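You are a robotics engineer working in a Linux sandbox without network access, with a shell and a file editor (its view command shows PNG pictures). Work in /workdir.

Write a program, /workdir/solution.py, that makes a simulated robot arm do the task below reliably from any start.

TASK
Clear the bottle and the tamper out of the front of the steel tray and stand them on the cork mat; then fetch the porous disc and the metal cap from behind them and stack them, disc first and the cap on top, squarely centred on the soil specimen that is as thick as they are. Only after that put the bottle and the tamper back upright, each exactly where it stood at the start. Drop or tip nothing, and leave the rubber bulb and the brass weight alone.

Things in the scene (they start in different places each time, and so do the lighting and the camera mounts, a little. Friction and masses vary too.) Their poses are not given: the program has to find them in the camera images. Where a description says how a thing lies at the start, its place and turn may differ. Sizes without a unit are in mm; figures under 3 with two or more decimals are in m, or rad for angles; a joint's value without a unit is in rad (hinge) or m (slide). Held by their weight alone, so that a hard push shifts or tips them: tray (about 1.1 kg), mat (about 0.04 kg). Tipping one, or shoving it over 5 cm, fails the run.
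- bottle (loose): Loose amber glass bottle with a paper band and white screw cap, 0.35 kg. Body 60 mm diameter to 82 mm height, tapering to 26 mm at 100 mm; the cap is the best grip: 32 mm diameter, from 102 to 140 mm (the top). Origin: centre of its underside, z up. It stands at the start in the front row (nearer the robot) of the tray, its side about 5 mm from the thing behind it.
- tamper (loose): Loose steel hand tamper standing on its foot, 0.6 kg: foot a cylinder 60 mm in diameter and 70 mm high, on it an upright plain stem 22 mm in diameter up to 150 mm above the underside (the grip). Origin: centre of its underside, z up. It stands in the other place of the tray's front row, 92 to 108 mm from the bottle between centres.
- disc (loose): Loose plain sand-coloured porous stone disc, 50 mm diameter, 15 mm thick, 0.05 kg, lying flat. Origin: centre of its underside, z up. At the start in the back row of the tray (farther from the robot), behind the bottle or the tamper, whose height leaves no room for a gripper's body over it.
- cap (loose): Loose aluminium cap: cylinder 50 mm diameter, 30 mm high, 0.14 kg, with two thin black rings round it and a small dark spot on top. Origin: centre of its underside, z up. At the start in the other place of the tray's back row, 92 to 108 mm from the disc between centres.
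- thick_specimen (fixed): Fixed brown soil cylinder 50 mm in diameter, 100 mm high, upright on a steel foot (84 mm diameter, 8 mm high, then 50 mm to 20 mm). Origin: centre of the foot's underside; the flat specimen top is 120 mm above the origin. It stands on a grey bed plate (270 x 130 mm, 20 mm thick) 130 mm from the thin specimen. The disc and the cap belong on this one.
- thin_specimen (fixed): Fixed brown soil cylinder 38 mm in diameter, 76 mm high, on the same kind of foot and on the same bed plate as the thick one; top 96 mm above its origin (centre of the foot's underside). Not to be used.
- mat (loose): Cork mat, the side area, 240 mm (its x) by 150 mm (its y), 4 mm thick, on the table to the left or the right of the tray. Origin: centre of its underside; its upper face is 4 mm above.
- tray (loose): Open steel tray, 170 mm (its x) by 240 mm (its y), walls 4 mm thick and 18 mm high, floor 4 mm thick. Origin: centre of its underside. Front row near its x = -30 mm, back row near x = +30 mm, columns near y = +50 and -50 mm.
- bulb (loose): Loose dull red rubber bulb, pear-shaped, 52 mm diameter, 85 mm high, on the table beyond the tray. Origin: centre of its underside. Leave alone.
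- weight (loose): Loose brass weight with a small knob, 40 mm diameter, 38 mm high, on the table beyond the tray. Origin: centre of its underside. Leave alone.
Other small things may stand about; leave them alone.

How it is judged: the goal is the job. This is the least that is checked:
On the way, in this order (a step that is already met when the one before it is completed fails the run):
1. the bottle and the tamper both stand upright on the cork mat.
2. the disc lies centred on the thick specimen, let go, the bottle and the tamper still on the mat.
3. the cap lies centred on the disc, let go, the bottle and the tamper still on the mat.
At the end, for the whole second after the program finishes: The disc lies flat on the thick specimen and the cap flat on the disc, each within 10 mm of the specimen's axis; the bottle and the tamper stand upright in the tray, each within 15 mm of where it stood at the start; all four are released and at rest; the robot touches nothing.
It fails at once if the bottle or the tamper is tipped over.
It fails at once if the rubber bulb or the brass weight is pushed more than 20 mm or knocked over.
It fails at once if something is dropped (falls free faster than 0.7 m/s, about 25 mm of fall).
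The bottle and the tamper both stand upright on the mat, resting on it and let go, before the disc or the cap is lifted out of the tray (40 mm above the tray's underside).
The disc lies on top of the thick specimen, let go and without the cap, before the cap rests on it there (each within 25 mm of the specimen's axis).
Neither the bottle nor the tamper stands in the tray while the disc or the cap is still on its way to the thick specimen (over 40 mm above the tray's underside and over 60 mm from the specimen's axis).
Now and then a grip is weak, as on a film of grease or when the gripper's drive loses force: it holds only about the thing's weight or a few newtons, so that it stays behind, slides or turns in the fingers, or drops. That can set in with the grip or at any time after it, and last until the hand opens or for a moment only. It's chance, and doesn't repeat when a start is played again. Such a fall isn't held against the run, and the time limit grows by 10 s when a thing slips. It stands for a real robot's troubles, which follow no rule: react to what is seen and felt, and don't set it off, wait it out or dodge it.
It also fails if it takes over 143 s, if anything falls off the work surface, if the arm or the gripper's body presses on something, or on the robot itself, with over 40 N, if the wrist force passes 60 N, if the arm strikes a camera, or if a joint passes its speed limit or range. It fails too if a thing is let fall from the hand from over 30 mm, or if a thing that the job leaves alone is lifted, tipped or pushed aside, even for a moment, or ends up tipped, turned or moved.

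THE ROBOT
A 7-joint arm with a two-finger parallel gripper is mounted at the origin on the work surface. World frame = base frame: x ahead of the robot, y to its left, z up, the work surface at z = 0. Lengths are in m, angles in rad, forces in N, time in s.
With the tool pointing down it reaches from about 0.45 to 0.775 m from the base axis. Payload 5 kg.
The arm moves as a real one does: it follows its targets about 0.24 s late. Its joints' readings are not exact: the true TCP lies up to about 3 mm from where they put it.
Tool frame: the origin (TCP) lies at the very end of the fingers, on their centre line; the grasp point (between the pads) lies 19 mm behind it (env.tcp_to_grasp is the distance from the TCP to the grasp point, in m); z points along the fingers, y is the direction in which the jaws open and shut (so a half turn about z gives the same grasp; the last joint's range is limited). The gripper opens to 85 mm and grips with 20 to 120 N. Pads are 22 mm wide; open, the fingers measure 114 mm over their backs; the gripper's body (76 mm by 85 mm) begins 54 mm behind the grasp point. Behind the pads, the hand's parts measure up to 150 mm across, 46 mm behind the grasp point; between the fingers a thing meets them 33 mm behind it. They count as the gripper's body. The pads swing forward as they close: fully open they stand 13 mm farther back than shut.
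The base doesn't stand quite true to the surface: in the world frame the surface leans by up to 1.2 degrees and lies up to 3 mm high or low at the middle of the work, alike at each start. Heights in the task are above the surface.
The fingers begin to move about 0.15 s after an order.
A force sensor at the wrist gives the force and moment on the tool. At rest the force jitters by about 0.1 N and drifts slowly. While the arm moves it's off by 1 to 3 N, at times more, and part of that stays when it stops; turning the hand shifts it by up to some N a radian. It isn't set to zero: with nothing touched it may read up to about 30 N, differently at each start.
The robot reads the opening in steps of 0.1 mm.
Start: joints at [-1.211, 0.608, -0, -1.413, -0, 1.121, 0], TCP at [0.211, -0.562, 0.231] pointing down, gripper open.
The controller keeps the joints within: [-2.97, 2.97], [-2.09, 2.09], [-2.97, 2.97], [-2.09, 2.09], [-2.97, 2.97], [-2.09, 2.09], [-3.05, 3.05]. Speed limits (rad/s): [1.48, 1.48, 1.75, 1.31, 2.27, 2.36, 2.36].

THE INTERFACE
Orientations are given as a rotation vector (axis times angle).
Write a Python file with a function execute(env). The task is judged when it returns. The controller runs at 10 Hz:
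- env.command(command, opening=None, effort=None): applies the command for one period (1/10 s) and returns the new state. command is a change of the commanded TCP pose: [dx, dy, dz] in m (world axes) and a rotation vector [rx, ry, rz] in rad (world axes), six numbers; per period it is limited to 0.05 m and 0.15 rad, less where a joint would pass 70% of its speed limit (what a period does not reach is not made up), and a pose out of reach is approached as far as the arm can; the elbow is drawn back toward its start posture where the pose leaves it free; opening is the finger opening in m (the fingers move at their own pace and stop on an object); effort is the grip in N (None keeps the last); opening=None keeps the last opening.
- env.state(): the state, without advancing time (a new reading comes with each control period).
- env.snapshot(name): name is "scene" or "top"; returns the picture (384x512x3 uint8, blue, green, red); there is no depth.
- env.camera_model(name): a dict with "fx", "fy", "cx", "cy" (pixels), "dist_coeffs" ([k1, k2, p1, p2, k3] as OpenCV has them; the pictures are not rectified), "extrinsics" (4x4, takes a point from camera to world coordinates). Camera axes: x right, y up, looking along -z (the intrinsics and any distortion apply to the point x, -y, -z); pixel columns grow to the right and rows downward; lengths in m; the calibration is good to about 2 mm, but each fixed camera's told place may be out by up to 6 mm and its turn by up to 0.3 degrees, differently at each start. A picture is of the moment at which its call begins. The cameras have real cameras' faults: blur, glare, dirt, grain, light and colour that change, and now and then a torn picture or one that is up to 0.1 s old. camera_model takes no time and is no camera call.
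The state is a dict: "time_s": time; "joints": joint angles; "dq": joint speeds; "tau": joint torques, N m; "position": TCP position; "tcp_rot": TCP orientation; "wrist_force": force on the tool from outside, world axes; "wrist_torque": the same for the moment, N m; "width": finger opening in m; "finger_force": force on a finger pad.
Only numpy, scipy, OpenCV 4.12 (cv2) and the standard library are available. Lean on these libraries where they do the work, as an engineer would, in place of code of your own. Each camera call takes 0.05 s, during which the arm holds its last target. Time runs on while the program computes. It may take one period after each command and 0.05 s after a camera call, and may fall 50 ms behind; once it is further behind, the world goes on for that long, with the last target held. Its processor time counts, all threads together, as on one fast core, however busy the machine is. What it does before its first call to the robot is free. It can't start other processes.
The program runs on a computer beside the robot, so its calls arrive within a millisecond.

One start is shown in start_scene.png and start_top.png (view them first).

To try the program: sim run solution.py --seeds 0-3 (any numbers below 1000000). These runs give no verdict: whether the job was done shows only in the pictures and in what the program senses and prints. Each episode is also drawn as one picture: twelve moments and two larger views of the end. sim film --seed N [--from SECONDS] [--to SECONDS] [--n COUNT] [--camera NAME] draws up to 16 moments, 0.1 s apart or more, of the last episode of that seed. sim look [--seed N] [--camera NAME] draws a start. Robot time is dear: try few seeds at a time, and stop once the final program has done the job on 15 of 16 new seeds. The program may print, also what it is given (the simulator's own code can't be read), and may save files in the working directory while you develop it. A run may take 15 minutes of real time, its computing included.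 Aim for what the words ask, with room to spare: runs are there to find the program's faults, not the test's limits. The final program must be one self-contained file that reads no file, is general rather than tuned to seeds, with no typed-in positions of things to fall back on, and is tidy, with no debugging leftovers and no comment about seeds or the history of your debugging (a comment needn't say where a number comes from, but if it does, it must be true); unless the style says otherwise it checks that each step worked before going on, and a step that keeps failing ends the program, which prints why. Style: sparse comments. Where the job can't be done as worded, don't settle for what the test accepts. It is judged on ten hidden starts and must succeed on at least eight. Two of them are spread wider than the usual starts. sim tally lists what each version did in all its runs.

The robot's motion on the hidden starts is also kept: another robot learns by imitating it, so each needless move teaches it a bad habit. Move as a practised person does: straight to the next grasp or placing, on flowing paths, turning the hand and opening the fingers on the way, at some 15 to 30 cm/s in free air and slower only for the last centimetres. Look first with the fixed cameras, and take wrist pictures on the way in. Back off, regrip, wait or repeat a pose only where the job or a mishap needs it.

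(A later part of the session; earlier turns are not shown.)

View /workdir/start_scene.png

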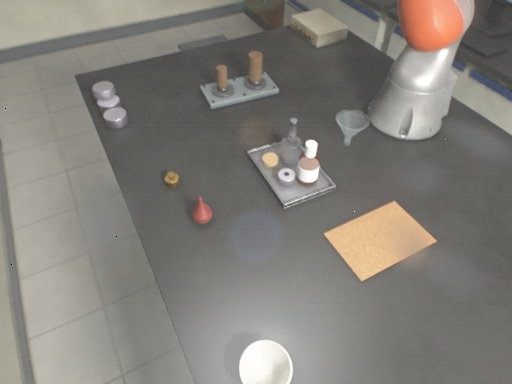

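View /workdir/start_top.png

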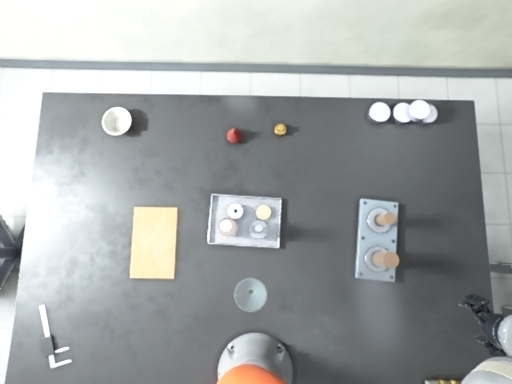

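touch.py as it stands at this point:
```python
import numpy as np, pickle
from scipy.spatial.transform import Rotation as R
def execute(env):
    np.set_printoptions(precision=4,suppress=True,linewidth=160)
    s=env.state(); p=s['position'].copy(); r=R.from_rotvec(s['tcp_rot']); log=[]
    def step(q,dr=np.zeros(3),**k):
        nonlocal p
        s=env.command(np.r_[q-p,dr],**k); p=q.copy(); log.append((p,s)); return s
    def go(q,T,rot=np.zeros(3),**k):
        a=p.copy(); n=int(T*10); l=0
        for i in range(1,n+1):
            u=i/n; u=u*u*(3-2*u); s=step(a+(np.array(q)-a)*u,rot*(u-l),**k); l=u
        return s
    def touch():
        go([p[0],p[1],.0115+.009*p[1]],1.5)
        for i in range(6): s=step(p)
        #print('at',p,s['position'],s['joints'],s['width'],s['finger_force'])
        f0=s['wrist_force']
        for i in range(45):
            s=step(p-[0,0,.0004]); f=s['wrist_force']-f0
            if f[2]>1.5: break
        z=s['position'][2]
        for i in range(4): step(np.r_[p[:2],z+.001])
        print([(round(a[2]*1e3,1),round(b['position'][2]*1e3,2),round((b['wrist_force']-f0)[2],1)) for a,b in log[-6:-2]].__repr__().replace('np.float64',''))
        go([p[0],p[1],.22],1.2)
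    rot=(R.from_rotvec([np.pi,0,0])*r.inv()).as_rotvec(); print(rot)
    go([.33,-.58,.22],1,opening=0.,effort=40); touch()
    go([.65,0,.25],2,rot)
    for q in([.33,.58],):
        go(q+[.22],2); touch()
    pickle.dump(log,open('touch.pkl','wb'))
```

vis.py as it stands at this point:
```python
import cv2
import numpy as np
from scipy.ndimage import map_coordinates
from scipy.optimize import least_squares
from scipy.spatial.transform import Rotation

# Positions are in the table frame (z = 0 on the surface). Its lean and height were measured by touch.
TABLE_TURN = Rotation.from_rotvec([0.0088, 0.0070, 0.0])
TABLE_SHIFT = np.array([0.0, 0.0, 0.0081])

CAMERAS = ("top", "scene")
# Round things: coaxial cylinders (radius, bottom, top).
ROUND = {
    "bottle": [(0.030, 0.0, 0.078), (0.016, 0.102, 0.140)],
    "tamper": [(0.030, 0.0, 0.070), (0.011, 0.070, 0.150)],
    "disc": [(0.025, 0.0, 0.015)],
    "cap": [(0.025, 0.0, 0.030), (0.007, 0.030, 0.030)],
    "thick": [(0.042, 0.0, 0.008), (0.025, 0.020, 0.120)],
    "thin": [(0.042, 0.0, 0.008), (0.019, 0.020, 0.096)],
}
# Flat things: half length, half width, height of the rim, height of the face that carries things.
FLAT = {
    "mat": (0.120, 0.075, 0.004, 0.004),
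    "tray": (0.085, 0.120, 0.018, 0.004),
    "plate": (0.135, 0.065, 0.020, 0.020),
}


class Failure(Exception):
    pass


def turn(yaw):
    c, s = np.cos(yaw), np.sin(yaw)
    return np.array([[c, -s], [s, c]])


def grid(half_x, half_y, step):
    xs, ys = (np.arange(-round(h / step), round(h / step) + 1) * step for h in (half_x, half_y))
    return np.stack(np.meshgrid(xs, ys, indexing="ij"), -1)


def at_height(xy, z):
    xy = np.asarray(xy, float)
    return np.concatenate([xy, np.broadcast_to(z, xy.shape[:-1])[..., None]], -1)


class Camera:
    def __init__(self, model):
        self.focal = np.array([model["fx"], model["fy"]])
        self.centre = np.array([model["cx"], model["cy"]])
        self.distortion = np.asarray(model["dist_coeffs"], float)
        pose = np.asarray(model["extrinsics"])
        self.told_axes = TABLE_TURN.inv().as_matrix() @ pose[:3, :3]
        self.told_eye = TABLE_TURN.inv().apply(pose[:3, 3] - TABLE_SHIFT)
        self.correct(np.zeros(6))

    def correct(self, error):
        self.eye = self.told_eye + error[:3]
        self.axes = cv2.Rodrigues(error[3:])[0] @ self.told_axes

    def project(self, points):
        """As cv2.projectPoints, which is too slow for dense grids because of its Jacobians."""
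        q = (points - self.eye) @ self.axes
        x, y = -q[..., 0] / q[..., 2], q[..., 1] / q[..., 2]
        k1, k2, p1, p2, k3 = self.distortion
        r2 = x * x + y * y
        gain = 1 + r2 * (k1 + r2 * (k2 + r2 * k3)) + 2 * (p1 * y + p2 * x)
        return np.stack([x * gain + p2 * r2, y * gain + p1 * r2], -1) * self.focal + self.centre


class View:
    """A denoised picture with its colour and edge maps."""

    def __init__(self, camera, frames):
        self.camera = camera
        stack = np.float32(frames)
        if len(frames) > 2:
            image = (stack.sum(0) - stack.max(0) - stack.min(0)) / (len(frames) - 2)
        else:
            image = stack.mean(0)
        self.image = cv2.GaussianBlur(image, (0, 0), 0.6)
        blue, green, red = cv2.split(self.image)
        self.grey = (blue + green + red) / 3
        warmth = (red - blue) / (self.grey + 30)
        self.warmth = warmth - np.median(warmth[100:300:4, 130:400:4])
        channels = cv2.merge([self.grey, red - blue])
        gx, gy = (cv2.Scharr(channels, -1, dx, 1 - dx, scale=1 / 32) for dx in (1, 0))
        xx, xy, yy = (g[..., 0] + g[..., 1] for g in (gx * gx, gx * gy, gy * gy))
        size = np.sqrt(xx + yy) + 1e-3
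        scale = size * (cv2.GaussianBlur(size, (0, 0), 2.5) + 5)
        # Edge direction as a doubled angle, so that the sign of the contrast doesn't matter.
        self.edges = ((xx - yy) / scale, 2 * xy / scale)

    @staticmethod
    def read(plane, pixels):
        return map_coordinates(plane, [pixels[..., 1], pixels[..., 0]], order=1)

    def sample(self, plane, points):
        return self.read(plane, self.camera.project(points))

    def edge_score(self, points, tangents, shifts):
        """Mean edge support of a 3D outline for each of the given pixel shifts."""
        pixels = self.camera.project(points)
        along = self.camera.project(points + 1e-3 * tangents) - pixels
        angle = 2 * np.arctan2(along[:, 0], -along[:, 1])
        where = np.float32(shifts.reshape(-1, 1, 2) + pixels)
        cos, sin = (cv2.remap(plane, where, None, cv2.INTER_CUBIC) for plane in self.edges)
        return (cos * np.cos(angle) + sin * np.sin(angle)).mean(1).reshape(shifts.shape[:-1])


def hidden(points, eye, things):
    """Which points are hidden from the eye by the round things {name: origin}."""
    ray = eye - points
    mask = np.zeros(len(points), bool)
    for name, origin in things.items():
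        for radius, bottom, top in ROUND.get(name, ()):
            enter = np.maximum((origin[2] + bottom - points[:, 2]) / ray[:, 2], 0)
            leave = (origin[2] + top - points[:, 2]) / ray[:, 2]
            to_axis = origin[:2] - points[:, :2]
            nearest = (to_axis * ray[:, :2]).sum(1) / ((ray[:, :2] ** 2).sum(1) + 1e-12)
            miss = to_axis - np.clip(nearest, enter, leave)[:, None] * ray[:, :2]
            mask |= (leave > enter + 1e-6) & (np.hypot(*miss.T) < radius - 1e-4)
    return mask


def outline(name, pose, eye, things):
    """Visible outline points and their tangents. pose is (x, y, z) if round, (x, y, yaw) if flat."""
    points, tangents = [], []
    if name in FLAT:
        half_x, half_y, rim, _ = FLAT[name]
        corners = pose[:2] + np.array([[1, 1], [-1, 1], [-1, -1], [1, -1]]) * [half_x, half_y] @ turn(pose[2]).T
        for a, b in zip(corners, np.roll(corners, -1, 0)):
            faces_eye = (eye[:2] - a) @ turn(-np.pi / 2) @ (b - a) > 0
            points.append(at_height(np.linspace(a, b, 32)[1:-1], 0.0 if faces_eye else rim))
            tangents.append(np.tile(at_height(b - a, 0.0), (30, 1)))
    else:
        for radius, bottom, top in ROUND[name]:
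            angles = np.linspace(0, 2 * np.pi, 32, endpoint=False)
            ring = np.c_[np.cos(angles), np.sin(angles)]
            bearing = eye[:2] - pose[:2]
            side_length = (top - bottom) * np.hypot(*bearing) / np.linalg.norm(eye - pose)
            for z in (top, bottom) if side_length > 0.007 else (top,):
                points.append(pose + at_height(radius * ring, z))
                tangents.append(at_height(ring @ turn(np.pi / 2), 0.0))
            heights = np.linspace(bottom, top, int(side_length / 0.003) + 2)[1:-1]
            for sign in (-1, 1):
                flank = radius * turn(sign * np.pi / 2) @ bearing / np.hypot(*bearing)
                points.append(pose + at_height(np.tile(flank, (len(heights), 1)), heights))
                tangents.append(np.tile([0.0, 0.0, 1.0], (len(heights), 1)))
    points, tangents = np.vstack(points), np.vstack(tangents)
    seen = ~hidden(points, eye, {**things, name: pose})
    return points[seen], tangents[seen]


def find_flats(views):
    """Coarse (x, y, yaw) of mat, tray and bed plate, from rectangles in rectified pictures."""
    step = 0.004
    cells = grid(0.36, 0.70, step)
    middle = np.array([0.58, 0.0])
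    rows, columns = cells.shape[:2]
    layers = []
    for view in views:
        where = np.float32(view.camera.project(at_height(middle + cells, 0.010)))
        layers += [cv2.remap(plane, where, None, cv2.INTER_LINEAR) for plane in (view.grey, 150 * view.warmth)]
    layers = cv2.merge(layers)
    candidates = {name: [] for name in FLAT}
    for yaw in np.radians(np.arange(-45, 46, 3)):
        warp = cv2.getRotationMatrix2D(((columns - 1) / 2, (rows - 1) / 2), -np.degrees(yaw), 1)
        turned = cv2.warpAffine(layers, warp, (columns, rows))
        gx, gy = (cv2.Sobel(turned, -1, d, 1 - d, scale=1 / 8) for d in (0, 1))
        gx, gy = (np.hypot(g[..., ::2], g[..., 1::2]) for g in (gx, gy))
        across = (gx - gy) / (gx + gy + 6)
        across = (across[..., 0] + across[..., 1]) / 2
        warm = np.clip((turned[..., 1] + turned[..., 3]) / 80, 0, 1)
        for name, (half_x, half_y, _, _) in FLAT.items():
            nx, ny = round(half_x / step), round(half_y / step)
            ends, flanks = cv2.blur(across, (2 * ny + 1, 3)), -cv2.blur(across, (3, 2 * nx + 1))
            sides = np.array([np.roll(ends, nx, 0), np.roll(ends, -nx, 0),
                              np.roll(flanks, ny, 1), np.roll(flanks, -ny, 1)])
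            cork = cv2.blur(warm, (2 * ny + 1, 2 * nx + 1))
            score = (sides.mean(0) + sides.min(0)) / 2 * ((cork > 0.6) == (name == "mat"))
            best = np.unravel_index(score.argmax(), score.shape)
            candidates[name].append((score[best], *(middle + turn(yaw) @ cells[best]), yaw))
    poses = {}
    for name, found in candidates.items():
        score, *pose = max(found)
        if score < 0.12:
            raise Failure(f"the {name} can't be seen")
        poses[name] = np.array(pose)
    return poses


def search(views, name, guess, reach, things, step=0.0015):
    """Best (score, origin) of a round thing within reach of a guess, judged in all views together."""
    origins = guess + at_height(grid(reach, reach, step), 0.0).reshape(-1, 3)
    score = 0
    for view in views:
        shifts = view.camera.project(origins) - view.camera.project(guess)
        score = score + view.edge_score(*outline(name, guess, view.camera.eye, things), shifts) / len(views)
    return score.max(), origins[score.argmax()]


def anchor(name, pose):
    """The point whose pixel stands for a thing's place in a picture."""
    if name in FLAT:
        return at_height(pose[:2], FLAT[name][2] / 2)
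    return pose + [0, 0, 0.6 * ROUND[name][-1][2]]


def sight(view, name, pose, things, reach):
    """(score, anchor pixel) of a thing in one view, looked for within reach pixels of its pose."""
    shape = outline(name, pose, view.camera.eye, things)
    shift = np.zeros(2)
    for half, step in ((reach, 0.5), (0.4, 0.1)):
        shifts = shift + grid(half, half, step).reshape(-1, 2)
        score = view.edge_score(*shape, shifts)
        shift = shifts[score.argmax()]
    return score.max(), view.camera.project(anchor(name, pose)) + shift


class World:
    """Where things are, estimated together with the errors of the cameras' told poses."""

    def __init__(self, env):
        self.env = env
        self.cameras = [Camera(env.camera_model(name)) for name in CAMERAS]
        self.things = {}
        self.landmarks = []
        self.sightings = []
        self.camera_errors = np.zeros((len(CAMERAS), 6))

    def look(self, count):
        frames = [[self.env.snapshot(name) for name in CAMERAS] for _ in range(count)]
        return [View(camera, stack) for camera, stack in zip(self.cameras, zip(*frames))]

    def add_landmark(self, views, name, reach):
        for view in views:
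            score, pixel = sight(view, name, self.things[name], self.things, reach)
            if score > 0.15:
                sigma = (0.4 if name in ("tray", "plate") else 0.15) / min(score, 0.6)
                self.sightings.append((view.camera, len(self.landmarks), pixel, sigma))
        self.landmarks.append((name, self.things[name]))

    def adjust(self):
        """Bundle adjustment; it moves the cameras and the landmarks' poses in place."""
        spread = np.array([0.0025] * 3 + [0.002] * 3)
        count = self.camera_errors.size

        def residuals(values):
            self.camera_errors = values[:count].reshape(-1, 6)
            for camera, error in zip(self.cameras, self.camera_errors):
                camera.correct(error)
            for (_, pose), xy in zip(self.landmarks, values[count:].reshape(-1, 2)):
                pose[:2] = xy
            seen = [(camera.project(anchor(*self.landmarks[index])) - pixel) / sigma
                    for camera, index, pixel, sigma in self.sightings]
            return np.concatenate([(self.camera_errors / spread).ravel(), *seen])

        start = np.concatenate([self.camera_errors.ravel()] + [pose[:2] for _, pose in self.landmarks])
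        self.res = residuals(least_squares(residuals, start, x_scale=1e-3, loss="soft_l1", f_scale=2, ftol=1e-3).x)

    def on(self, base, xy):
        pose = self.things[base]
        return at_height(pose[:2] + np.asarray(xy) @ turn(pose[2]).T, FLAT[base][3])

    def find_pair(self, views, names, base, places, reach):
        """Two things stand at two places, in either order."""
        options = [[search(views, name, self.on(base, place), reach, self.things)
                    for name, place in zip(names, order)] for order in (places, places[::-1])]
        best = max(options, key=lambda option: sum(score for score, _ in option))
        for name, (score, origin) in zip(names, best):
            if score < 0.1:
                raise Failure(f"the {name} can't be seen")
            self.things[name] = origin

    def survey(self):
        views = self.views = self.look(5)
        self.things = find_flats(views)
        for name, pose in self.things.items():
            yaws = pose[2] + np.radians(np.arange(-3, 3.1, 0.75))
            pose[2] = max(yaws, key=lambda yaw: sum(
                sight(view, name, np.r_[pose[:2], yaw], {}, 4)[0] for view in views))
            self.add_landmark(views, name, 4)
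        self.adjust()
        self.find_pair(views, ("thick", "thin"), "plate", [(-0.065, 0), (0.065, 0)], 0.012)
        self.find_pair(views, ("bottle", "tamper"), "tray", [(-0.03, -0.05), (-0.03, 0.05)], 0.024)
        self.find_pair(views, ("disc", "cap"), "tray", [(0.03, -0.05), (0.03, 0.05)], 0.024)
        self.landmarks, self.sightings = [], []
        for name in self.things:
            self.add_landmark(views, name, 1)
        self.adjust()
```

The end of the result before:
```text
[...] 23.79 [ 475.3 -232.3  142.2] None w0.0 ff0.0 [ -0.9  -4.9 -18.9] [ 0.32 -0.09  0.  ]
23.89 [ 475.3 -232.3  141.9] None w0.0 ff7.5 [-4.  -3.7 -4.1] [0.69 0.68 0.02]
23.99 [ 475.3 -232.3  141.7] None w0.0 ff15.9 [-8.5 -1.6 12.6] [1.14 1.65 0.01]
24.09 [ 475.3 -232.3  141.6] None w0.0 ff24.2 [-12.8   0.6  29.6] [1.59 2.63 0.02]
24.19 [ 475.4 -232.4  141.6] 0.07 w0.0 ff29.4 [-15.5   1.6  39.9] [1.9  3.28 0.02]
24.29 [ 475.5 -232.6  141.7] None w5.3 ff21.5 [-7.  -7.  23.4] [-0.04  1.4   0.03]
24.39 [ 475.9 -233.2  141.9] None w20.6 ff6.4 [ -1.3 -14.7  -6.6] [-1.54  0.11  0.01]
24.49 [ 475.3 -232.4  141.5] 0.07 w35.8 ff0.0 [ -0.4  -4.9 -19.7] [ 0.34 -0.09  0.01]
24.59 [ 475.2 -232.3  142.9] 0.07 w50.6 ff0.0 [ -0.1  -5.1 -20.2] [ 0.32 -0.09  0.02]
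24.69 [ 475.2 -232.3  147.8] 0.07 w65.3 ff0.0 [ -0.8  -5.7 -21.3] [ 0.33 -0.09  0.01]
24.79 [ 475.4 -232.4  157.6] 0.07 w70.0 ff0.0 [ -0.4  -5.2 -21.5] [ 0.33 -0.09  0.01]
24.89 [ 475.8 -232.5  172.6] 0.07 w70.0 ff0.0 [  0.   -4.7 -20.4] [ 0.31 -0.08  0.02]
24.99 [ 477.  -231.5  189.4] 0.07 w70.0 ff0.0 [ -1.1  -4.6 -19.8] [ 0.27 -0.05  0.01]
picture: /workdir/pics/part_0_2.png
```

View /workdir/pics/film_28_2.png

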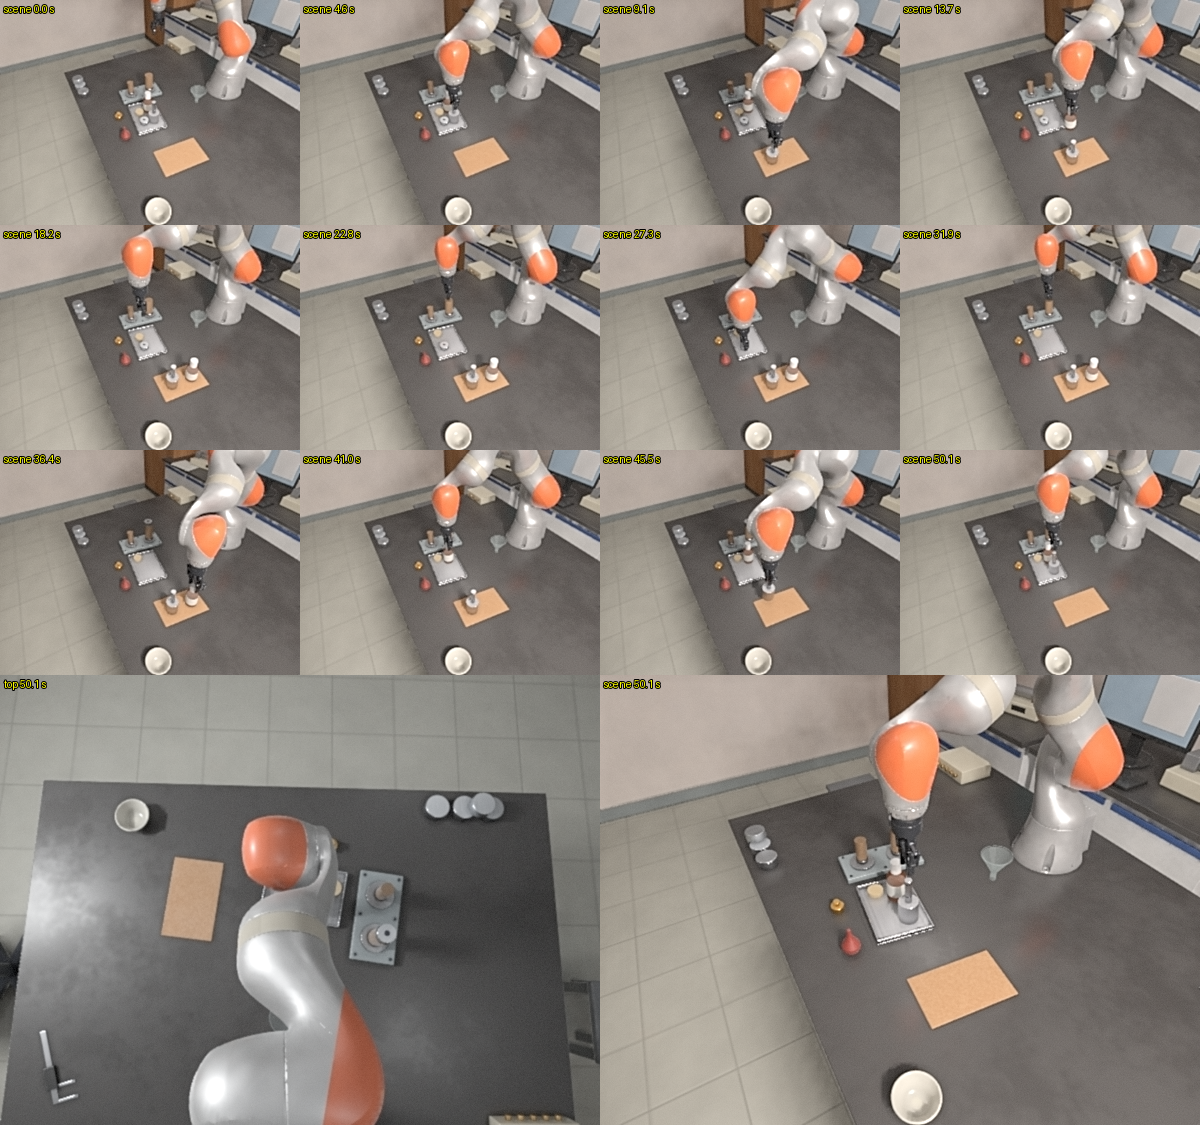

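```bash
cd /workdir; python3 - <<'E'
s=open('touch.py').read()
s=s[:s.index("    go([.33,-.58,.22]")].replace("go([p[0],p[1],.22],1.2)","go([p[0],p[1],.02],.5)")
s+="    for o in(.042,.049,.07):\n        go([.33,-.58,.03],1.5,opening=o,effort=40); touch()\n"
open('touch2.py','w').write(s)
E
sim run touch2.py --seeds 1 | grep -v drawn
cat > solution.py <<'E'
"""Park the bottle and the tamper on the mat, stack disc and cap on the thick specimen, put the two back."""
from dataclasses import dataclass
from itertools import product

import cv2
import numpy as np
from scipy.interpolate import interp1d
from scipy.ndimage import uniform_filter1d
from scipy.optimize import least_squares
from scipy.spatial.transform import Rotation

# Positions are in the table frame (z = 0 on the surface), whose lean and height were measured by touch.
TABLE_TURN = Rotation.from_rotvec([0.0088, 0.0070, 0.0])
TABLE_SHIFT = np.array([0.0, 0.0, 0.0081])
UP = np.array([0.0, 0.0, 1.0])
CAMERAS = ("top", "scene")

# Round things, posed by (x, y, z): coaxial cylinders (radius, bottom, top). The cap's second is its spot.
ROUND = {
    "bottle": [(0.030, 0.0, 0.078), (0.016, 0.102, 0.140)],
    "tamper": [(0.030, 0.0, 0.070), (0.011, 0.070, 0.150)],
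    "disc": [(0.025, 0.0, 0.015)],
    "cap": [(0.025, 0.0, 0.030), (0.007, 0.030, 0.030)],
    "thick": [(0.042, 0.0, 0.008), (0.025, 0.020, 0.120)],
    "thin": [(0.042, 0.0, 0.008), (0.019, 0.020, 0.096)],
}
# Flat things, posed by (x, y, yaw): half length, half width, height of the rim, height of the floor.
FLAT = {
    "mat": (0.120, 0.075, 0.004, 0.004),
    "tray": (0.085, 0.120, 0.018, 0.004),
    "plate": (0.135, 0.065, 0.020, 0.020),
}
TALL = ("bottle", "tamper")
GRIP_WIDTH = {"bottle": 0.032, "tamper": 0.022, "disc": 0.050, "cap": 0.050}
GRIP_HEIGHT = {"bottle": 0.120, "tamper": 0.124, "disc": 0.018, "cap": 0.020}
OPENING = {"bottle": 0.058, "tamper": 0.050, "disc": 0.070, "cap": 0.070}

LINKS = (0.36, 0.0, 0.42, 0.0, 0.40, 0.0, 0.30)
JOINT_AXES = np.array([UP, [0, 1, 0], UP, [0, -1, 0], UP, [0, 1, 0], UP])
JOINT_SPEEDS = np.array([1.48, 1.48, 1.75, 1.31, 2.27, 2.36, 2.36])
PERIOD = 0.1
SNAPSHOT_TIME = 0.05
LEAD = 0.07
SPEED = 0.28
ACCELERATION = 0.7
CREEP = 0.007
EFFORT = 35.0
MARGIN = 0.016
ATTEMPTS = 5


class Failure(Exception):
    pass


# Geometry

def turn(yaw):
    c, s = np.cos(yaw), np.sin(yaw)
    return np.array([[c, -s], [s, c]])


def grid(half_x, half_y, step):
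    xs, ys = (np.arange(-round(h / step), round(h / step) + 1) * step for h in (half_x, half_y))
    return np.stack(np.meshgrid(xs, ys, indexing="ij"), -1)


def ring(count):
    angles = np.linspace(0, 2 * np.pi, count, endpoint=False)
    return np.c_[np.cos(angles), np.sin(angles)]


def at_height(xy, z):
    xy = np.asarray(xy, float)
    return np.concatenate([xy, np.broadcast_to(z, xy.shape[:-1])[..., None]], -1)


def span(vectors):
    """Horizontal length."""
    return np.sqrt(vectors[..., 0] ** 2 + vectors[..., 1] ** 2)


def height_of(name):
    return ROUND[name][-1][2]


def solids(things, xy):
    """For each solid part of the things: signed horizontal distance from xy, and the height of its top."""
    for name, pose in things.items():
        if name in FLAT:
            half_x, half_y, rim, _ = FLAT[name]
            local = abs((xy - pose[:2]) @ turn(pose[2]))
            distance = np.maximum(local[..., 0] - half_x, local[..., 1] - half_y)
            yield (abs(distance + 0.002) - 0.002 if name == "tray" else distance), rim
        else:
            distance = span(xy - pose[:2])
            for radius, _, top in ROUND[name]:
                yield distance - radius, pose[2] + top


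def gaps(things, points):
    """For each solid part of the things: its signed distance from a cloud of points."""
    for aside, top in solids(things, points[..., :2]):
        above = points[..., 2] - top
        yield np.where((aside > 0) & (above > 0), np.sqrt(aside ** 2 + above ** 2), np.maximum(aside, above)).min(-1)


def rest_height(name, xy, things):
    """Height of the origin of a thing lying at xy, flat or leaning on an edge."""
    radius, tray = ROUND[name][0][0], things["tray"]
    floor = FLAT["tray"][3] * (abs((xy - tray[:2]) @ turn(tray[2])) < FLAT["tray"][:2]).all(-1)
    parts = list(solids(things, xy))
    for distance, top in parts:
        floor = np.maximum(floor, top * (distance <= 0))
    leaning = [(top - floor) * radius / (radius + abs(distance)) * (distance < radius - 0.003) * (top - floor < 0.032)
               for distance, top in parts]
    return floor + np.maximum(np.max(leaning, 0), 0)


def arm_points(joints):
    """World positions at the ends of the seven links, and the joints' axes."""
    frame, point, points, axes = np.eye(3), np.zeros(3), [], []
    for angle, axis, length in zip(joints, JOINT_AXES, LINKS):
        frame = frame @ cv2.Rodrigues(angle * axis)[0]
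        point = point + length * frame[:, 2]
        points.append(point)
        axes.append(frame @ axis)
    return np.array(points), np.array(axes)


def attitude(pose):
    """A hand pose is (x, y, z) of the grasp point, yaw, and pitch about the jaws' axis."""
    return Rotation.from_euler("ZY", pose[..., 3:5])


def raised(pose, height):
    return pose + [0, 0, height, 0, 0]


def hand_cloud(opening):
    def mirrored(xs, ys, zs):
        return [(x, side * y, z) for x, y, z, side in product(xs, ys, zs, (-1, 1))]

    half = opening / 2
    return np.vstack([mirrored((-0.011, 0, 0.011), (half, half + 0.007, half + 0.0145), (-0.016,)),
                      mirrored((-0.014, 0.014), (half, half + 0.02), (0.018,)),
                      mirrored((-0.02, 0.02), (0.03, 0.072), (0.044,)),
                      at_height(0.046 * ring(10), 0.054), at_height(0.06 * ring(10), 0.14)])


def placed(cloud, poses):
    return cloud @ np.swapaxes(attitude(poses).as_matrix(), -1, -2) + poses[..., None, :3]


# Vision

class Camera:
    def __init__(self, model):
        self.focal = np.array([model["fx"], model["fy"]])
        self.centre = np.array([model["cx"], model["cy"]])
        self.distortion = np.asarray(model["dist_coeffs"], float)
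        pose = np.asarray(model["extrinsics"])
        self.told_axes = TABLE_TURN.inv().as_matrix() @ pose[:3, :3]
        self.told_eye = TABLE_TURN.inv().apply(pose[:3, 3] - TABLE_SHIFT)
        self.correct(np.zeros(6))

    def correct(self, error):
        self.eye = self.told_eye + error[:3]
        self.axes = cv2.Rodrigues(error[3:])[0] @ self.told_axes

    def project(self, points):
        """As cv2.projectPoints, without the cost of its Jacobians on dense grids."""
        q = (points - self.eye) @ self.axes
        x, y = -q[..., 0] / q[..., 2], q[..., 1] / q[..., 2]
        k1, k2, p1, p2, k3 = self.distortion
        r2 = x * x + y * y
        gain = 1 + r2 * (k1 + r2 * (k2 + r2 * k3)) + 2 * (p1 * y + p2 * x)
        return np.stack([x * gain + p2 * r2, y * gain + p1 * r2], -1) * self.focal + self.centre


class View:
    """A denoised picture and its edges."""

    def __init__(self, camera, frames, joints=None):
        self.camera, self.joints = camera, joints
        stack = np.float32(frames)
        if len(frames) > 2:
            image = (stack.sum(0) - stack.max(0) - stack.min(0)) / (len(frames) - 2)
        else:
            image = stack.mean(0)
        blue, green, red = cv2.split(cv2.GaussianBlur(image, (0, 0), 0.6))
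        self.grey, self.tint = (blue + green + red) / 3, red - blue
        channels = cv2.merge([self.grey, self.tint])
        gx, gy = (cv2.Scharr(channels, -1, dx, 1 - dx, scale=1 / 32) for dx in (1, 0))
        xx, xy, yy = (g[..., 0] + g[..., 1] for g in (gx * gx, gx * gy, gy * gy))
        size = np.sqrt(xx + yy) + 1e-3
        scale = size * (cv2.GaussianBlur(size, (0, 0), 2.5) + 5)
        # Directions as doubled angles, so that the sign of the contrast doesn't matter.
        self.edges = ((xx - yy) / scale, 2 * xy / scale)

    def warmth(self):
        warmth = self.tint / (self.grey + 30)
        return warmth - np.median(warmth[100:300:4, 130:400:4])

    def behind_arm(self, point):
        shoulder, elbow, wrist, tcp = arm_points(self.joints)[0][::2]
        palm = tcp + 0.3 * (wrist - tcp)
        ray = (self.camera.eye - point) / np.linalg.norm(self.camera.eye - point)
        for a, b, radius in ((shoulder, elbow, 0.09), (elbow, wrist, 0.09), (wrist, palm, 0.06)):
            offsets = np.linspace(a, b, 12) - point
            if ((np.linalg.norm(np.cross(offsets, ray), axis=1) < radius) & (offsets @ ray > 0)).any():
                return True
        return False

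    def edge_score(self, points, tangents, shifts):
        """Mean edge support of a 3D outline for each of the given pixel shifts."""
        if len(points) < 8:
            return np.zeros(len(shifts))
        pixels = self.camera.project(points)
        along = self.camera.project(points + 1e-3 * tangents) - pixels
        angle = 2 * np.arctan2(along[:, 0], -along[:, 1])
        where = np.float32(shifts[:, None] + pixels)
        cos, sin = (cv2.remap(plane, where, None, cv2.INTER_CUBIC) for plane in self.edges)
        return (cos @ np.cos(angle) + sin @ np.sin(angle)) / len(points)

    def match(self, name, origins, things):
        """Edge support of a round thing at each of some origins that lie close together."""
        middle = np.median(origins, 0)
        shifts = self.camera.project(anchor(name, origins)) - self.camera.project(anchor(name, middle))
        return self.edge_score(*outline(name, middle, self.camera.eye, things), shifts)

    def sight(self, name, pose, things, reach):
        """Score and anchor pixel of a thing, looked for within reach pixels of its pose."""
        shape = outline(name, pose, self.camera.eye, things)
        shift = np.zeros(2)
        for half, step in ((reach, 0.5), (0.4, 0.1)):
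            shifts = shift + grid(half, half, step).reshape(-1, 2)
            score = self.edge_score(*shape, shifts)
            shift = shifts[score.argmax()]
        return score.max(), self.camera.project(anchor(name, pose)) + shift


def anchor(name, pose):
    """The point whose pixel stands for a thing's place in a picture."""
    if name in FLAT:
        return at_height(pose[:2], FLAT[name][2] / 2)
    return pose + 0.6 * height_of(name) * UP


def hidden(points, eye, things):
    ray = eye - points
    mask = np.zeros(len(points), bool)
    for name in ROUND.keys() & things.keys():
        to_origin = things[name] - points
        nearest = (to_origin[:, :2] * ray[:, :2]).sum(1) / (span(ray) ** 2 + 1e-12)
        for radius, bottom, top in ROUND[name]:
            enter = np.maximum((to_origin[:, 2] + bottom) / ray[:, 2], 0)
            leave = (to_origin[:, 2] + top) / ray[:, 2]
            miss = span(to_origin - np.clip(nearest, enter, leave)[:, None] * ray)
            mask |= (leave > enter + 1e-6) & (miss < radius - 1e-4)
    return mask


def outline(name, pose, eye, things):
    """Points and tangents of a thing's outline, as far as the eye can see them."""
    points, tangents = [], []
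    if name in FLAT:
        half_x, half_y, rim, _ = FLAT[name]
        corners = pose[:2] + np.array([[1, 1], [-1, 1], [-1, -1], [1, -1]]) * [half_x, half_y] @ turn(pose[2]).T
        for a, b in zip(corners, np.roll(corners, -1, 0)):
            faces_eye = (eye[:2] - a) @ turn(-np.pi / 2) @ (b - a) > 0
            points.append(at_height(np.linspace(a, b, 32)[1:-1], 0.0 if faces_eye else rim))
            tangents.append(np.tile(at_height(b - a, 0.0), (30, 1)))
    else:
        circle, bearing = ring(32), eye[:2] - pose[:2]
        for radius, bottom, top in ROUND[name]:
            side_length = (top - bottom) * span(bearing) / np.linalg.norm(eye - pose)
            for z in (top, bottom) if side_length > 0.007 else (top,):
                points.append(pose + at_height(radius * circle, z))
                tangents.append(at_height(circle @ turn(np.pi / 2), 0.0))
            heights = np.linspace(bottom, top, int(side_length / 0.003) + 2)[1:-1]
            for sign in (-1, 1):
                flank = radius * turn(sign * np.pi / 2) @ bearing / span(bearing)
                points.append(pose + at_height(np.tile(flank, (len(heights), 1)), heights))
                tangents.append(np.tile(UP, (len(heights), 1)))
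    points, tangents = np.vstack(points), np.vstack(tangents)
    seen = ~hidden(points, eye, {**things, name: pose})
    return points[seen], tangents[seen]


def find_flats(views):
    """Coarse poses of mat, tray and bed plate, from rectangles in rectified pictures."""
    step, middle = 0.004, np.array([0.58, 0.0])
    cells = grid(0.38, 0.74, step)
    rows, columns = cells.shape[:2]
    layers = []
    for view in views:
        where = np.float32(view.camera.project(at_height(middle + cells, 0.010)))
        layers += [cv2.remap(plane, where, None, cv2.INTER_LINEAR) for plane in (view.grey, 150 * view.warmth())]
    layers = cv2.merge(layers)
    candidates = {name: [] for name in FLAT}
    for yaw in np.radians(np.arange(-60, 61, 3)):
        warp = cv2.getRotationMatrix2D(((columns - 1) / 2, (rows - 1) / 2), -np.degrees(yaw), 1)
        turned = cv2.warpAffine(layers, warp, (columns, rows))
        gx, gy = (cv2.Sobel(turned, -1, d, 1 - d, scale=1 / 8) for d in (0, 1))
        gx, gy = (np.hypot(g[..., ::2], g[..., 1::2]) for g in (gx, gy))
        across = (gx - gy) / (gx + gy + 6)
        across = (across[..., 0] + across[..., 1]) / 2
        warm = np.clip((turned[..., 1] + turned[..., 3]) / 80, 0, 1)
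        for name, (half_x, half_y, _, _) in FLAT.items():
            nx, ny = round(half_x / step), round(half_y / step)
            ends, flanks = cv2.blur(across, (2 * ny + 1, 3)), -cv2.blur(across, (3, 2 * nx + 1))
            sides = np.array([np.roll(ends, nx, 0), np.roll(ends, -nx, 0),
                              np.roll(flanks, ny, 1), np.roll(flanks, -ny, 1)])
            cork = cv2.blur(warm, (2 * ny + 1, 2 * nx + 1)) > 0.6
            score = (sides.mean(0) + sides.min(0)) / 2 * (cork == (name == "mat"))
            best = np.unravel_index(score.argmax(), score.shape)
            candidates[name].append((score[best], *(middle + turn(yaw) @ cells[best]), yaw))
    poses = {}
    for name, found in candidates.items():
        score, *pose = max(found)
        if score < 0.12:
            raise Failure(f"the {name} can't be seen")
        poses[name] = np.array(pose)
    return poses


def search(views, name, guess, reach, things):
    """Best score and origin of a round thing within reach of a guess, judged in all views together."""
    for half, step in ((reach, 0.002), (0.0015, 0.0005)):
        origins = guess + at_height(grid(half, half, step), 0.0).reshape(-1, 3)
        score = np.mean([view.match(name, origins, things) for view in views], 0)
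        guess = origins[score.argmax()]
    return score.max(), guess


class World:
    """Where the things are, as the cameras see them."""

    def __init__(self, env):
        self.env = env
        self.cameras = {name: Camera(env.camera_model(name)) for name in CAMERAS}
        self.first_views = views = self.look(5)
        self.things = find_flats(views)
        for name, pose in self.things.items():
            yaws = pose[2] + np.radians(np.arange(-3, 3.1, 0.75))
            scores = [sum(view.sight(name, np.r_[pose[:2], yaw], {}, 4)[0] for view in views) for yaw in yaws]
            pose[2] = yaws[np.argmax(scores)]
        self.adjust(views, 4)
        self.find_pair(views, ("thick", "thin"), "plate", [(-0.065, 0), (0.065, 0)], 0.012)
        self.find_pair(views, TALL, "tray", [(-0.03, -0.05), (-0.03, 0.05)], 0.022)
        self.find_pair(views, ("disc", "cap"), "tray", [(0.03, -0.05), (0.03, 0.05)], 0.022)
        self.adjust(views, 1)
        self.at_start = dict(self.things)

    def look(self, count):
        frames = [[self.env.snapshot(name) for name in CAMERAS] for _ in range(count)]
        joints = self.env.state()["joints"]
        return [View(self.cameras[name], stack, joints) for name, stack in zip(CAMERAS, zip(*frames))]

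    def glance(self):
        return View(self.cameras["scene"], [self.env.snapshot("scene")])

    def without(self, *names):
        return {name: pose for name, pose in self.things.items() if name not in names}

    def on(self, base, xy):
        pose = self.things[base]
        return at_height(pose[:2] + np.asarray(xy) @ turn(pose[2]).T, FLAT[base][3])

    def adjust(self, views, reach):
        """Bundle adjustment of the things' places and the errors in the cameras' told poses."""
        sightings = []
        for (name, pose), view in product(self.things.items(), views):
            score, pixel = view.sight(name, pose, self.things, reach)
            sigma = 0.4 if name in ("tray", "plate") else 0.15
            sightings.append((view.camera, name, pixel, np.clip(score, 0.01, 0.6) / sigma))
        spread = np.tile([0.0025] * 3 + [0.002] * 3, len(views))

        def residuals(values):
            errors, places = np.split(values, [spread.size])
            for view, error in zip(views, errors.reshape(-1, 6)):
                view.camera.correct(error)
            for pose, xy in zip(self.things.values(), places.reshape(-1, 2)):
                pose[:2] = xy
            misses = [weight * (camera.project(anchor(name, self.things[name])) - pixel)
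                      for camera, name, pixel, weight in sightings]
            return np.concatenate([errors / spread, *misses])

        start = np.concatenate([0 * spread] + [pose[:2] for pose in self.things.values()])
        residuals(least_squares(residuals, start, x_scale=1e-3, loss="soft_l1", f_scale=2, ftol=1e-3).x)

    def find_pair(self, views, names, base, places, reach):
        """Two things stand near two places on a base, in either order."""
        options = [[search(views, name, self.on(base, place), reach, self.things)
                    for name, place in zip(names, order)] for order in (places, places[::-1])]
        best = max(options, key=lambda option: sum(score for score, _ in option))
        for name, (score, origin) in zip(names, best):
            if score < 0.15:
                raise Failure(f"the {name} one of {names} can't be seen")
            self.things[name] = origin

    def confirm(self, views, name):
        """Update a thing near its supposed place. False if it isn't there, None if the arm hides it."""
        views = [view for view in views if not view.behind_arm(anchor(name, self.things[name]))]
        if not views:
            return None
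        score, origin = search(views, name, self.things[name], 0.012, self.things)
        print("  confirm", name, len(views), round(score, 2), ((origin - self.things[name]) * 1e3).round(1))  #DBG
        if score > 0.3:
            self.things[name] = origin
        return bool(score > 0.3)

    def find_fallen(self, name, near):
        """Score and origin of the best match round a place, discounting what was there from the start."""
        views, others = self.look(3), self.without(name)
        reach = 0.07 if name in TALL else 0.28
        best = (0.0, near)
        for tile in near[:2] + grid(reach, reach, 0.07).reshape(-1, 2):
            if not 0.33 < span(tile) < 0.86:
                continue
            xy = tile + grid(0.036, 0.036, 0.003).reshape(-1, 2)
            origins = at_height(xy, rest_height(name, xy, others))
            for layer in (origins[origins[:, 2] < 0.06], origins[origins[:, 2] >= 0.06]):
                pairs = [(now, first) for now, first in zip(views, self.first_views)
                         if len(layer) and not now.behind_arm(anchor(name, layer.mean(0)))]
                if not pairs:
                    continue
                moved = span(layer - self.at_start[name]) > 0.008
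                score = sum(now.match(name, layer, others)
                            - moved * np.maximum(first.match(name, layer, others) - 0.15, 0)
                            for now, first in pairs) / (len(pairs) + 0.3)
                if score.max() > best[0]:
                    seeing = [now for now, _ in pairs]
                    best = (score.max(), search(seeing, name, layer[score.argmax()], 0.002, others)[1])
        print("  fallen", name, best)  #DBG
        return best


# Planning

def arch(start, end, height, sweeps, stub):
    """Hand poses up from start, across at a height and down to end; sweeps round the two corners."""
    distance = max(span(end - start), 1e-6)
    u = np.linspace(0, 1, 14)
    corners = []
    for pose, sweep, straight in zip((start, end), sweeps, (stub, 0.012)):
        rise, run = sweep * max(height - pose[2] - straight, 0), sweep * min(distance / 2, 0.15)
        corners.append(np.vstack([[0, pose[2]], np.c_[run * u ** 2 / distance, height - rise * (1 - u) ** 2]]))
    up, down = corners[0], corners[1][::-1] * [-1, 1] + [1, 0]
    progress, z = np.vstack([up, np.linspace(up[-1], down[0], int(distance / 0.02) + 2)[1:-1], down]).T
    path = start + progress[:, None] * (end - start)
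    path[:, 2] = z
    too_near = max(min(span(start), span(end), 0.46) - span(path).min(), 0)
    path[:, :2] *= (1 + 1.3 * too_near * np.sin(np.pi * progress) / span(path))[:, None]
    return path


def plan_path(start, end, cloud, things, rise, stub):
    """The shortest arch that keeps its distance from all things, as far as its ends allow."""
    lowest = max(start[2], end[2]) + rise
    paths = [arch(start, end, lowest + extra, sweeps, stub)
             for extra in (0, 0.015, 0.03, 0.045, 0.06, 0.08, 0.10, 0.13, 0.17, 0.21)
             for sweeps in product((1.0, 0.6, 0.3), repeat=2)]
    paths.sort(key=lambda path: np.linalg.norm(np.diff(path[:, :3], axis=0), axis=1).sum())
    nearby = {name: pose for name, pose in things.items() if name in FLAT or span(paths[0] - np.r_[pose, 0, 0]).min() < 0.14}
    for slack in (0.002, 0.008):
        for path in paths:
            left, ahead = 0.3 * span(path - start), 0.3 * span(path - end)
            if all((gap + slack > np.minimum(MARGIN, np.minimum(gap[0] + left, gap[-1] + ahead))).all()
                   for gap in gaps(nearby, placed(cloud, path))):
                return path
    raise Failure("there is no free path for the hand")


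def schedule(path, first_speed, last_speed):
    """Duration of a path, and its pose as a function of time: quick in between, slow at the ends."""
    steps = np.linalg.norm(np.diff(path, axis=0) * [1, 1, 1, 0.2, 0.3], axis=1)
    length = np.r_[0, np.cumsum(steps + 1e-9)]
    arc, step = np.linspace(0, length[-1], max(int(length[-1] / 0.002), 8), retstep=True)
    path = interp1d(length, path, axis=0)(arc)
    bend = np.linalg.norm(np.gradient(np.gradient(path[:, :3], step, axis=0), step, axis=0), axis=1)
    limit = np.min([np.sqrt(1.2 / (uniform_filter1d(bend, 7) + 1e-3)), np.full_like(arc, SPEED),
                    first_speed + 4 * arc, last_speed + 4 * arc[::-1]], 0)
    speed = np.sqrt((limit ** 2 + 2 * ACCELERATION * abs(arc - arc[:, None])).min(1))
    times = np.r_[0, np.cumsum(2 * step / (speed[1:] + speed[:-1]))]
    return times[-1], interp1d(times, path, axis=0, bounds_error=False, fill_value=(path[0], path[-1]))


def plan_grasp(world, name, goal):
    """The hand pose on a thing that leaves most room at both ends, square to the tray if that will do."""
    origin, others = world.things[name], world.without(name)
    lift, swing, pitch = np.array(list(product(
        (0, 0.004, 0.008), np.radians(np.arange(-90, 91, 15)), (0, 0.1, -0.1, 0.2, -0.2, 0.35, -0.35)))).T
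    yaw = world.things["tray"][2] + swing
    height = GRIP_HEIGHT[name] + lift + 0.011 * abs(np.sin(pitch))
    cost = 2 * lift + 0.004 * abs(swing) + 0.06 * abs(pitch)
    for place in (origin, goal):
        poses = np.c_[place + height[:, None] * UP, yaw, pitch]
        for gap in gaps(others, placed(hand_cloud(OPENING[name]), poses)):
            cost += np.maximum(0.010 - gap, 0) + 10 * np.maximum(0.001 - gap, 0)
        stretch = np.linalg.norm(poses[:, :3] + attitude(poses).apply(0.28 * UP) - LINKS[0] * UP, axis=1)
        cost += 2 * abs(stretch - np.clip(stretch, 0.435, 0.785))
    # A thing that leans on an edge is taken with the jaws along that edge.
    jaws = 0.002 * np.c_[-np.sin(yaw), np.cos(yaw)]
    if name not in TALL and span(origin - world.at_start[name]) > 0.004:
        cost += 20 * np.minimum(abs(rest_height(name, origin[:2] + jaws, others)
                                    - rest_height(name, origin[:2] - jaws, others)), 0.003)
    best = cost.argmin()
    print("  grasp", name, origin.round(3), lift[best], swing[best].round(2), pitch[best], cost[best].round(3))  #DBG
    if cost[best] > 0.15:
        raise Failure(f"the {name} lies where the hand can't get at it")
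    return np.r_[origin + height[best] * UP, yaw[best], pitch[best]]


def plan_steps(world):
    """The job as (thing, goal, tolerance); the tall thing nearer the mat leaves first and returns last."""
    start = world.at_start
    first, second = sorted(TALL, key=lambda name: span(start[name] - start["mat"]))
    local = grid(0.07, 0.03, 0.01).reshape(-1, 2)
    spots = world.on("mat", local)
    awkward = 30 * (local ** 2 @ [0.4, 1]) + 20 * abs(span(spots) - np.clip(span(spots), 0.47, 0.74))
    ways = np.linspace(start[second], spots, 30)
    passing = span(spots[:, None, None] - ways).min(1)
    cost = ((span(spots - start[first]) + awkward)[:, None] + span(spots - start[second]) + awkward
            + 40 * np.maximum(0.095 - passing, 0))
    i, j = np.unravel_index(cost.argmin(), cost.shape)
    top = start["thick"] + height_of("thick") * UP
    return [(first, spots[i], 0.020), (second, spots[j], 0.020),
            ("disc", top, 0.0065), ("cap", top + height_of("disc") * UP, 0.0065),
            (second, start[second], 0.009), (first, start[first], 0.009)]


# Motion

class Arm:
    def __init__(self, env):
        self.env = env
        self.state = env.state()
        self.opening = self.state["width"]
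        self.resync()
        ahead = self.sent_turn.apply([1, 0, 0])
        self.pose = np.r_[self.position(), np.arctan2(ahead[1], ahead[0]), 0.0]

    def resync(self):
        """At rest, the controller's target is where the hand is."""
        self.sent_position = np.array(self.state["position"])
        self.sent_turn = Rotation.from_rotvec(self.state["tcp_rot"])

    def position(self):
        back = Rotation.from_rotvec(self.state["tcp_rot"]).apply(self.env.tcp_to_grasp * UP)
        return TABLE_TURN.inv().apply(self.state["position"] - back - TABLE_SHIFT)

    def force(self):
        return np.array(self.state["wrist_force"])

    def tcp(self, pose):
        tool = TABLE_TURN * attitude(pose) * Rotation.from_rotvec([np.pi, 0, 0])
        return TABLE_TURN.apply(pose[:3]) + TABLE_SHIFT + tool.apply(self.env.tcp_to_grasp * UP), tool

    def change(self, position, tool, pose):
        """The command from a TCP pose to a hand pose, and the largest share of a joint's speed it takes."""
        new_position, new_tool = self.tcp(pose)
        command = np.r_[new_position - position, (new_tool * tool.inv()).as_rotvec()]
        points, axes = arm_points(self.state["joints"] + 0.2 * self.state["dq"])
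        jacobian = np.c_[np.cross(axes, points[-1] - points), axes].T
        share = (abs(np.linalg.pinv(jacobian) @ command) / JOINT_SPEEDS).max() / PERIOD
        return command, max(share, np.linalg.norm(command[:3]) / 0.075, np.linalg.norm(command[3:]) / 0.22, 1e-6)

    def step(self, pose=None, period=PERIOD):
        """One control period. The target leads the pose a little, to shorten the arm's lag."""
        pose = self.pose if pose is None else pose
        command, share = self.change(self.sent_position, self.sent_turn, pose + LEAD / period * (pose - self.pose))
        command *= min(1, 0.62 / share)
        self.sent_position += command[:3]
        self.sent_turn = Rotation.from_rotvec(command[3:]) * self.sent_turn
        self.pose = pose
        self.state = self.env.command(command, opening=self.opening, effort=EFFORT)

    def follow(self, path, first_speed=0.08, last_speed=0.03, period=PERIOD):
        """Move along a path, yielding after each period so that the caller can watch and break off."""
        duration, pose_at = schedule(path, first_speed, last_speed)
        time = 0.0
        while time < duration:
            share = self.change(*self.tcp(self.pose), pose_at(time + period))[1]
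            time += period * min(1, 0.56 / share)
            self.step(pose_at(time), period)
            yield

    def move(self, path):
        for _ in self.follow(path):
            pass

    def halt(self, relief=0.0):
        """Take the target back to where the hand is."""
        self.step(np.r_[self.position() + relief * UP, self.pose[3:]])

    def settle(self):
        for _ in range(12):
            if np.linalg.norm(self.position() - self.pose[:3]) < 0.0025:
                return
            if abs(self.state["dq"]).max() < 0.005:
                self.resync()
            self.step()
        raise Failure("the arm doesn't reach its target")

    def touch_down(self, lowest, unloaded):
        """Creep down until the wrist feels contact, or to the lowest height."""
        free = min(self.force()[2], unloaded[2] + 3)
        while self.force()[2] - free < 2.5 and self.position()[2] > lowest and self.pose[2] > lowest - 0.004:
            self.step(raised(self.pose, -CREEP * PERIOD))
        self.step(raised(self.pose, self.position()[2] - self.pose[2]))

    def release(self, opening):
        self.opening = opening
        for _ in range(12):
            self.step()
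            if self.state["width"] > opening - 0.008:
                return
        raise Failure("the fingers don't open")


class Hold:
    """Watches a thing in the hand, by feel and with the scene camera."""

    def __init__(self, arm, world, name, unloaded):
        self.arm, self.world, self.name, self.unloaded = arm, world, name, unloaded
        self.width = arm.state["width"]
        self.hand = arm.position()
        self.offset = search([world.glance()], name, world.things[name], 0.006, world.things)[1] - self.hand
        self.longest_slide = height_of(name) - GRIP_HEIGHT[name] + 0.018
        self.sags = [0.0, 0.0]

    def look(self):
        """Measure how far the thing hangs below where it was gripped."""
        view, hand = self.world.glance(), self.arm.position()
        across = at_height(view.camera.axes[:2, 0], 0.0)
        sag, aside = np.array(list(product(np.arange(-0.004, self.longest_slide, 0.001), (-0.002, 0, 0.002)))).T
        stale = np.linspace(0, 0.7, 12)[:, None] * (self.hand - hand)
        shifts = np.vstack([aside[:, None] * across - sag[:, None] * UP, stale])
        sag = np.r_[sag, np.zeros(len(stale))]
        score = view.match(self.name, hand + self.offset + shifts, self.world.without(self.name))
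        self.hand = hand
        firm = score[sag < 0.0035].max()
        DBG.append("%.0f:%.0f/%.0f" % (sag[score.argmax()] * 1e3, score.max() * 100, firm * 100))  #DBG
        self.sags.append(sag[score.argmax()] if score.max() > max(0.3, firm + 0.15) else 0.0)

    def lost(self):
        return self.arm.state["width"] < self.width - 0.0045

    def bumped(self):
        extra = self.arm.force() - self.unloaded
        return extra[2] > 7 or span(extra) > 10

    def slipping(self):
        state = self.arm.state
        return state["finger_force"] < 0.6 * EFFORT or abs(state["width"] - self.width) > 0.0005 or min(self.sags[-2:]) > 0


class Job:
    def __init__(self, env):
        self.world = World(env)
        self.arm = Arm(env)
        self.steps = plan_steps(self.world)
E
```

```text
seed 1: ran (22.9 s)
  peaks (forces smoothed over 0.04 s; joint_speed as a share of its limit): {'wrist_N': 14.47, 'joint_speed': 0.27}
  printed:
    [-0.    -0.     1.211]
    [((-1.7), (-0.8), (0.3)), ((-2.1), (-1.14), (6.2)), ((-0.1), (-1.19), (12.3)), ((-0.1), (-1.02), (1.6))]
    [((-2.9), (-1.97), (0.1)), ((-3.3), (-2.24), (9.1)), ((-1.2), (-2.3), (15.0)), ((-1.2), (-2.13), (2.6))]
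    [((-7.7), (-6.78), (-0.3)), ((-8.1), (-7.08), (8.0)), ((-6.1), (-7.13), (13.4)), ((-6.1), (-6.96), (1.9))]
1 run
```

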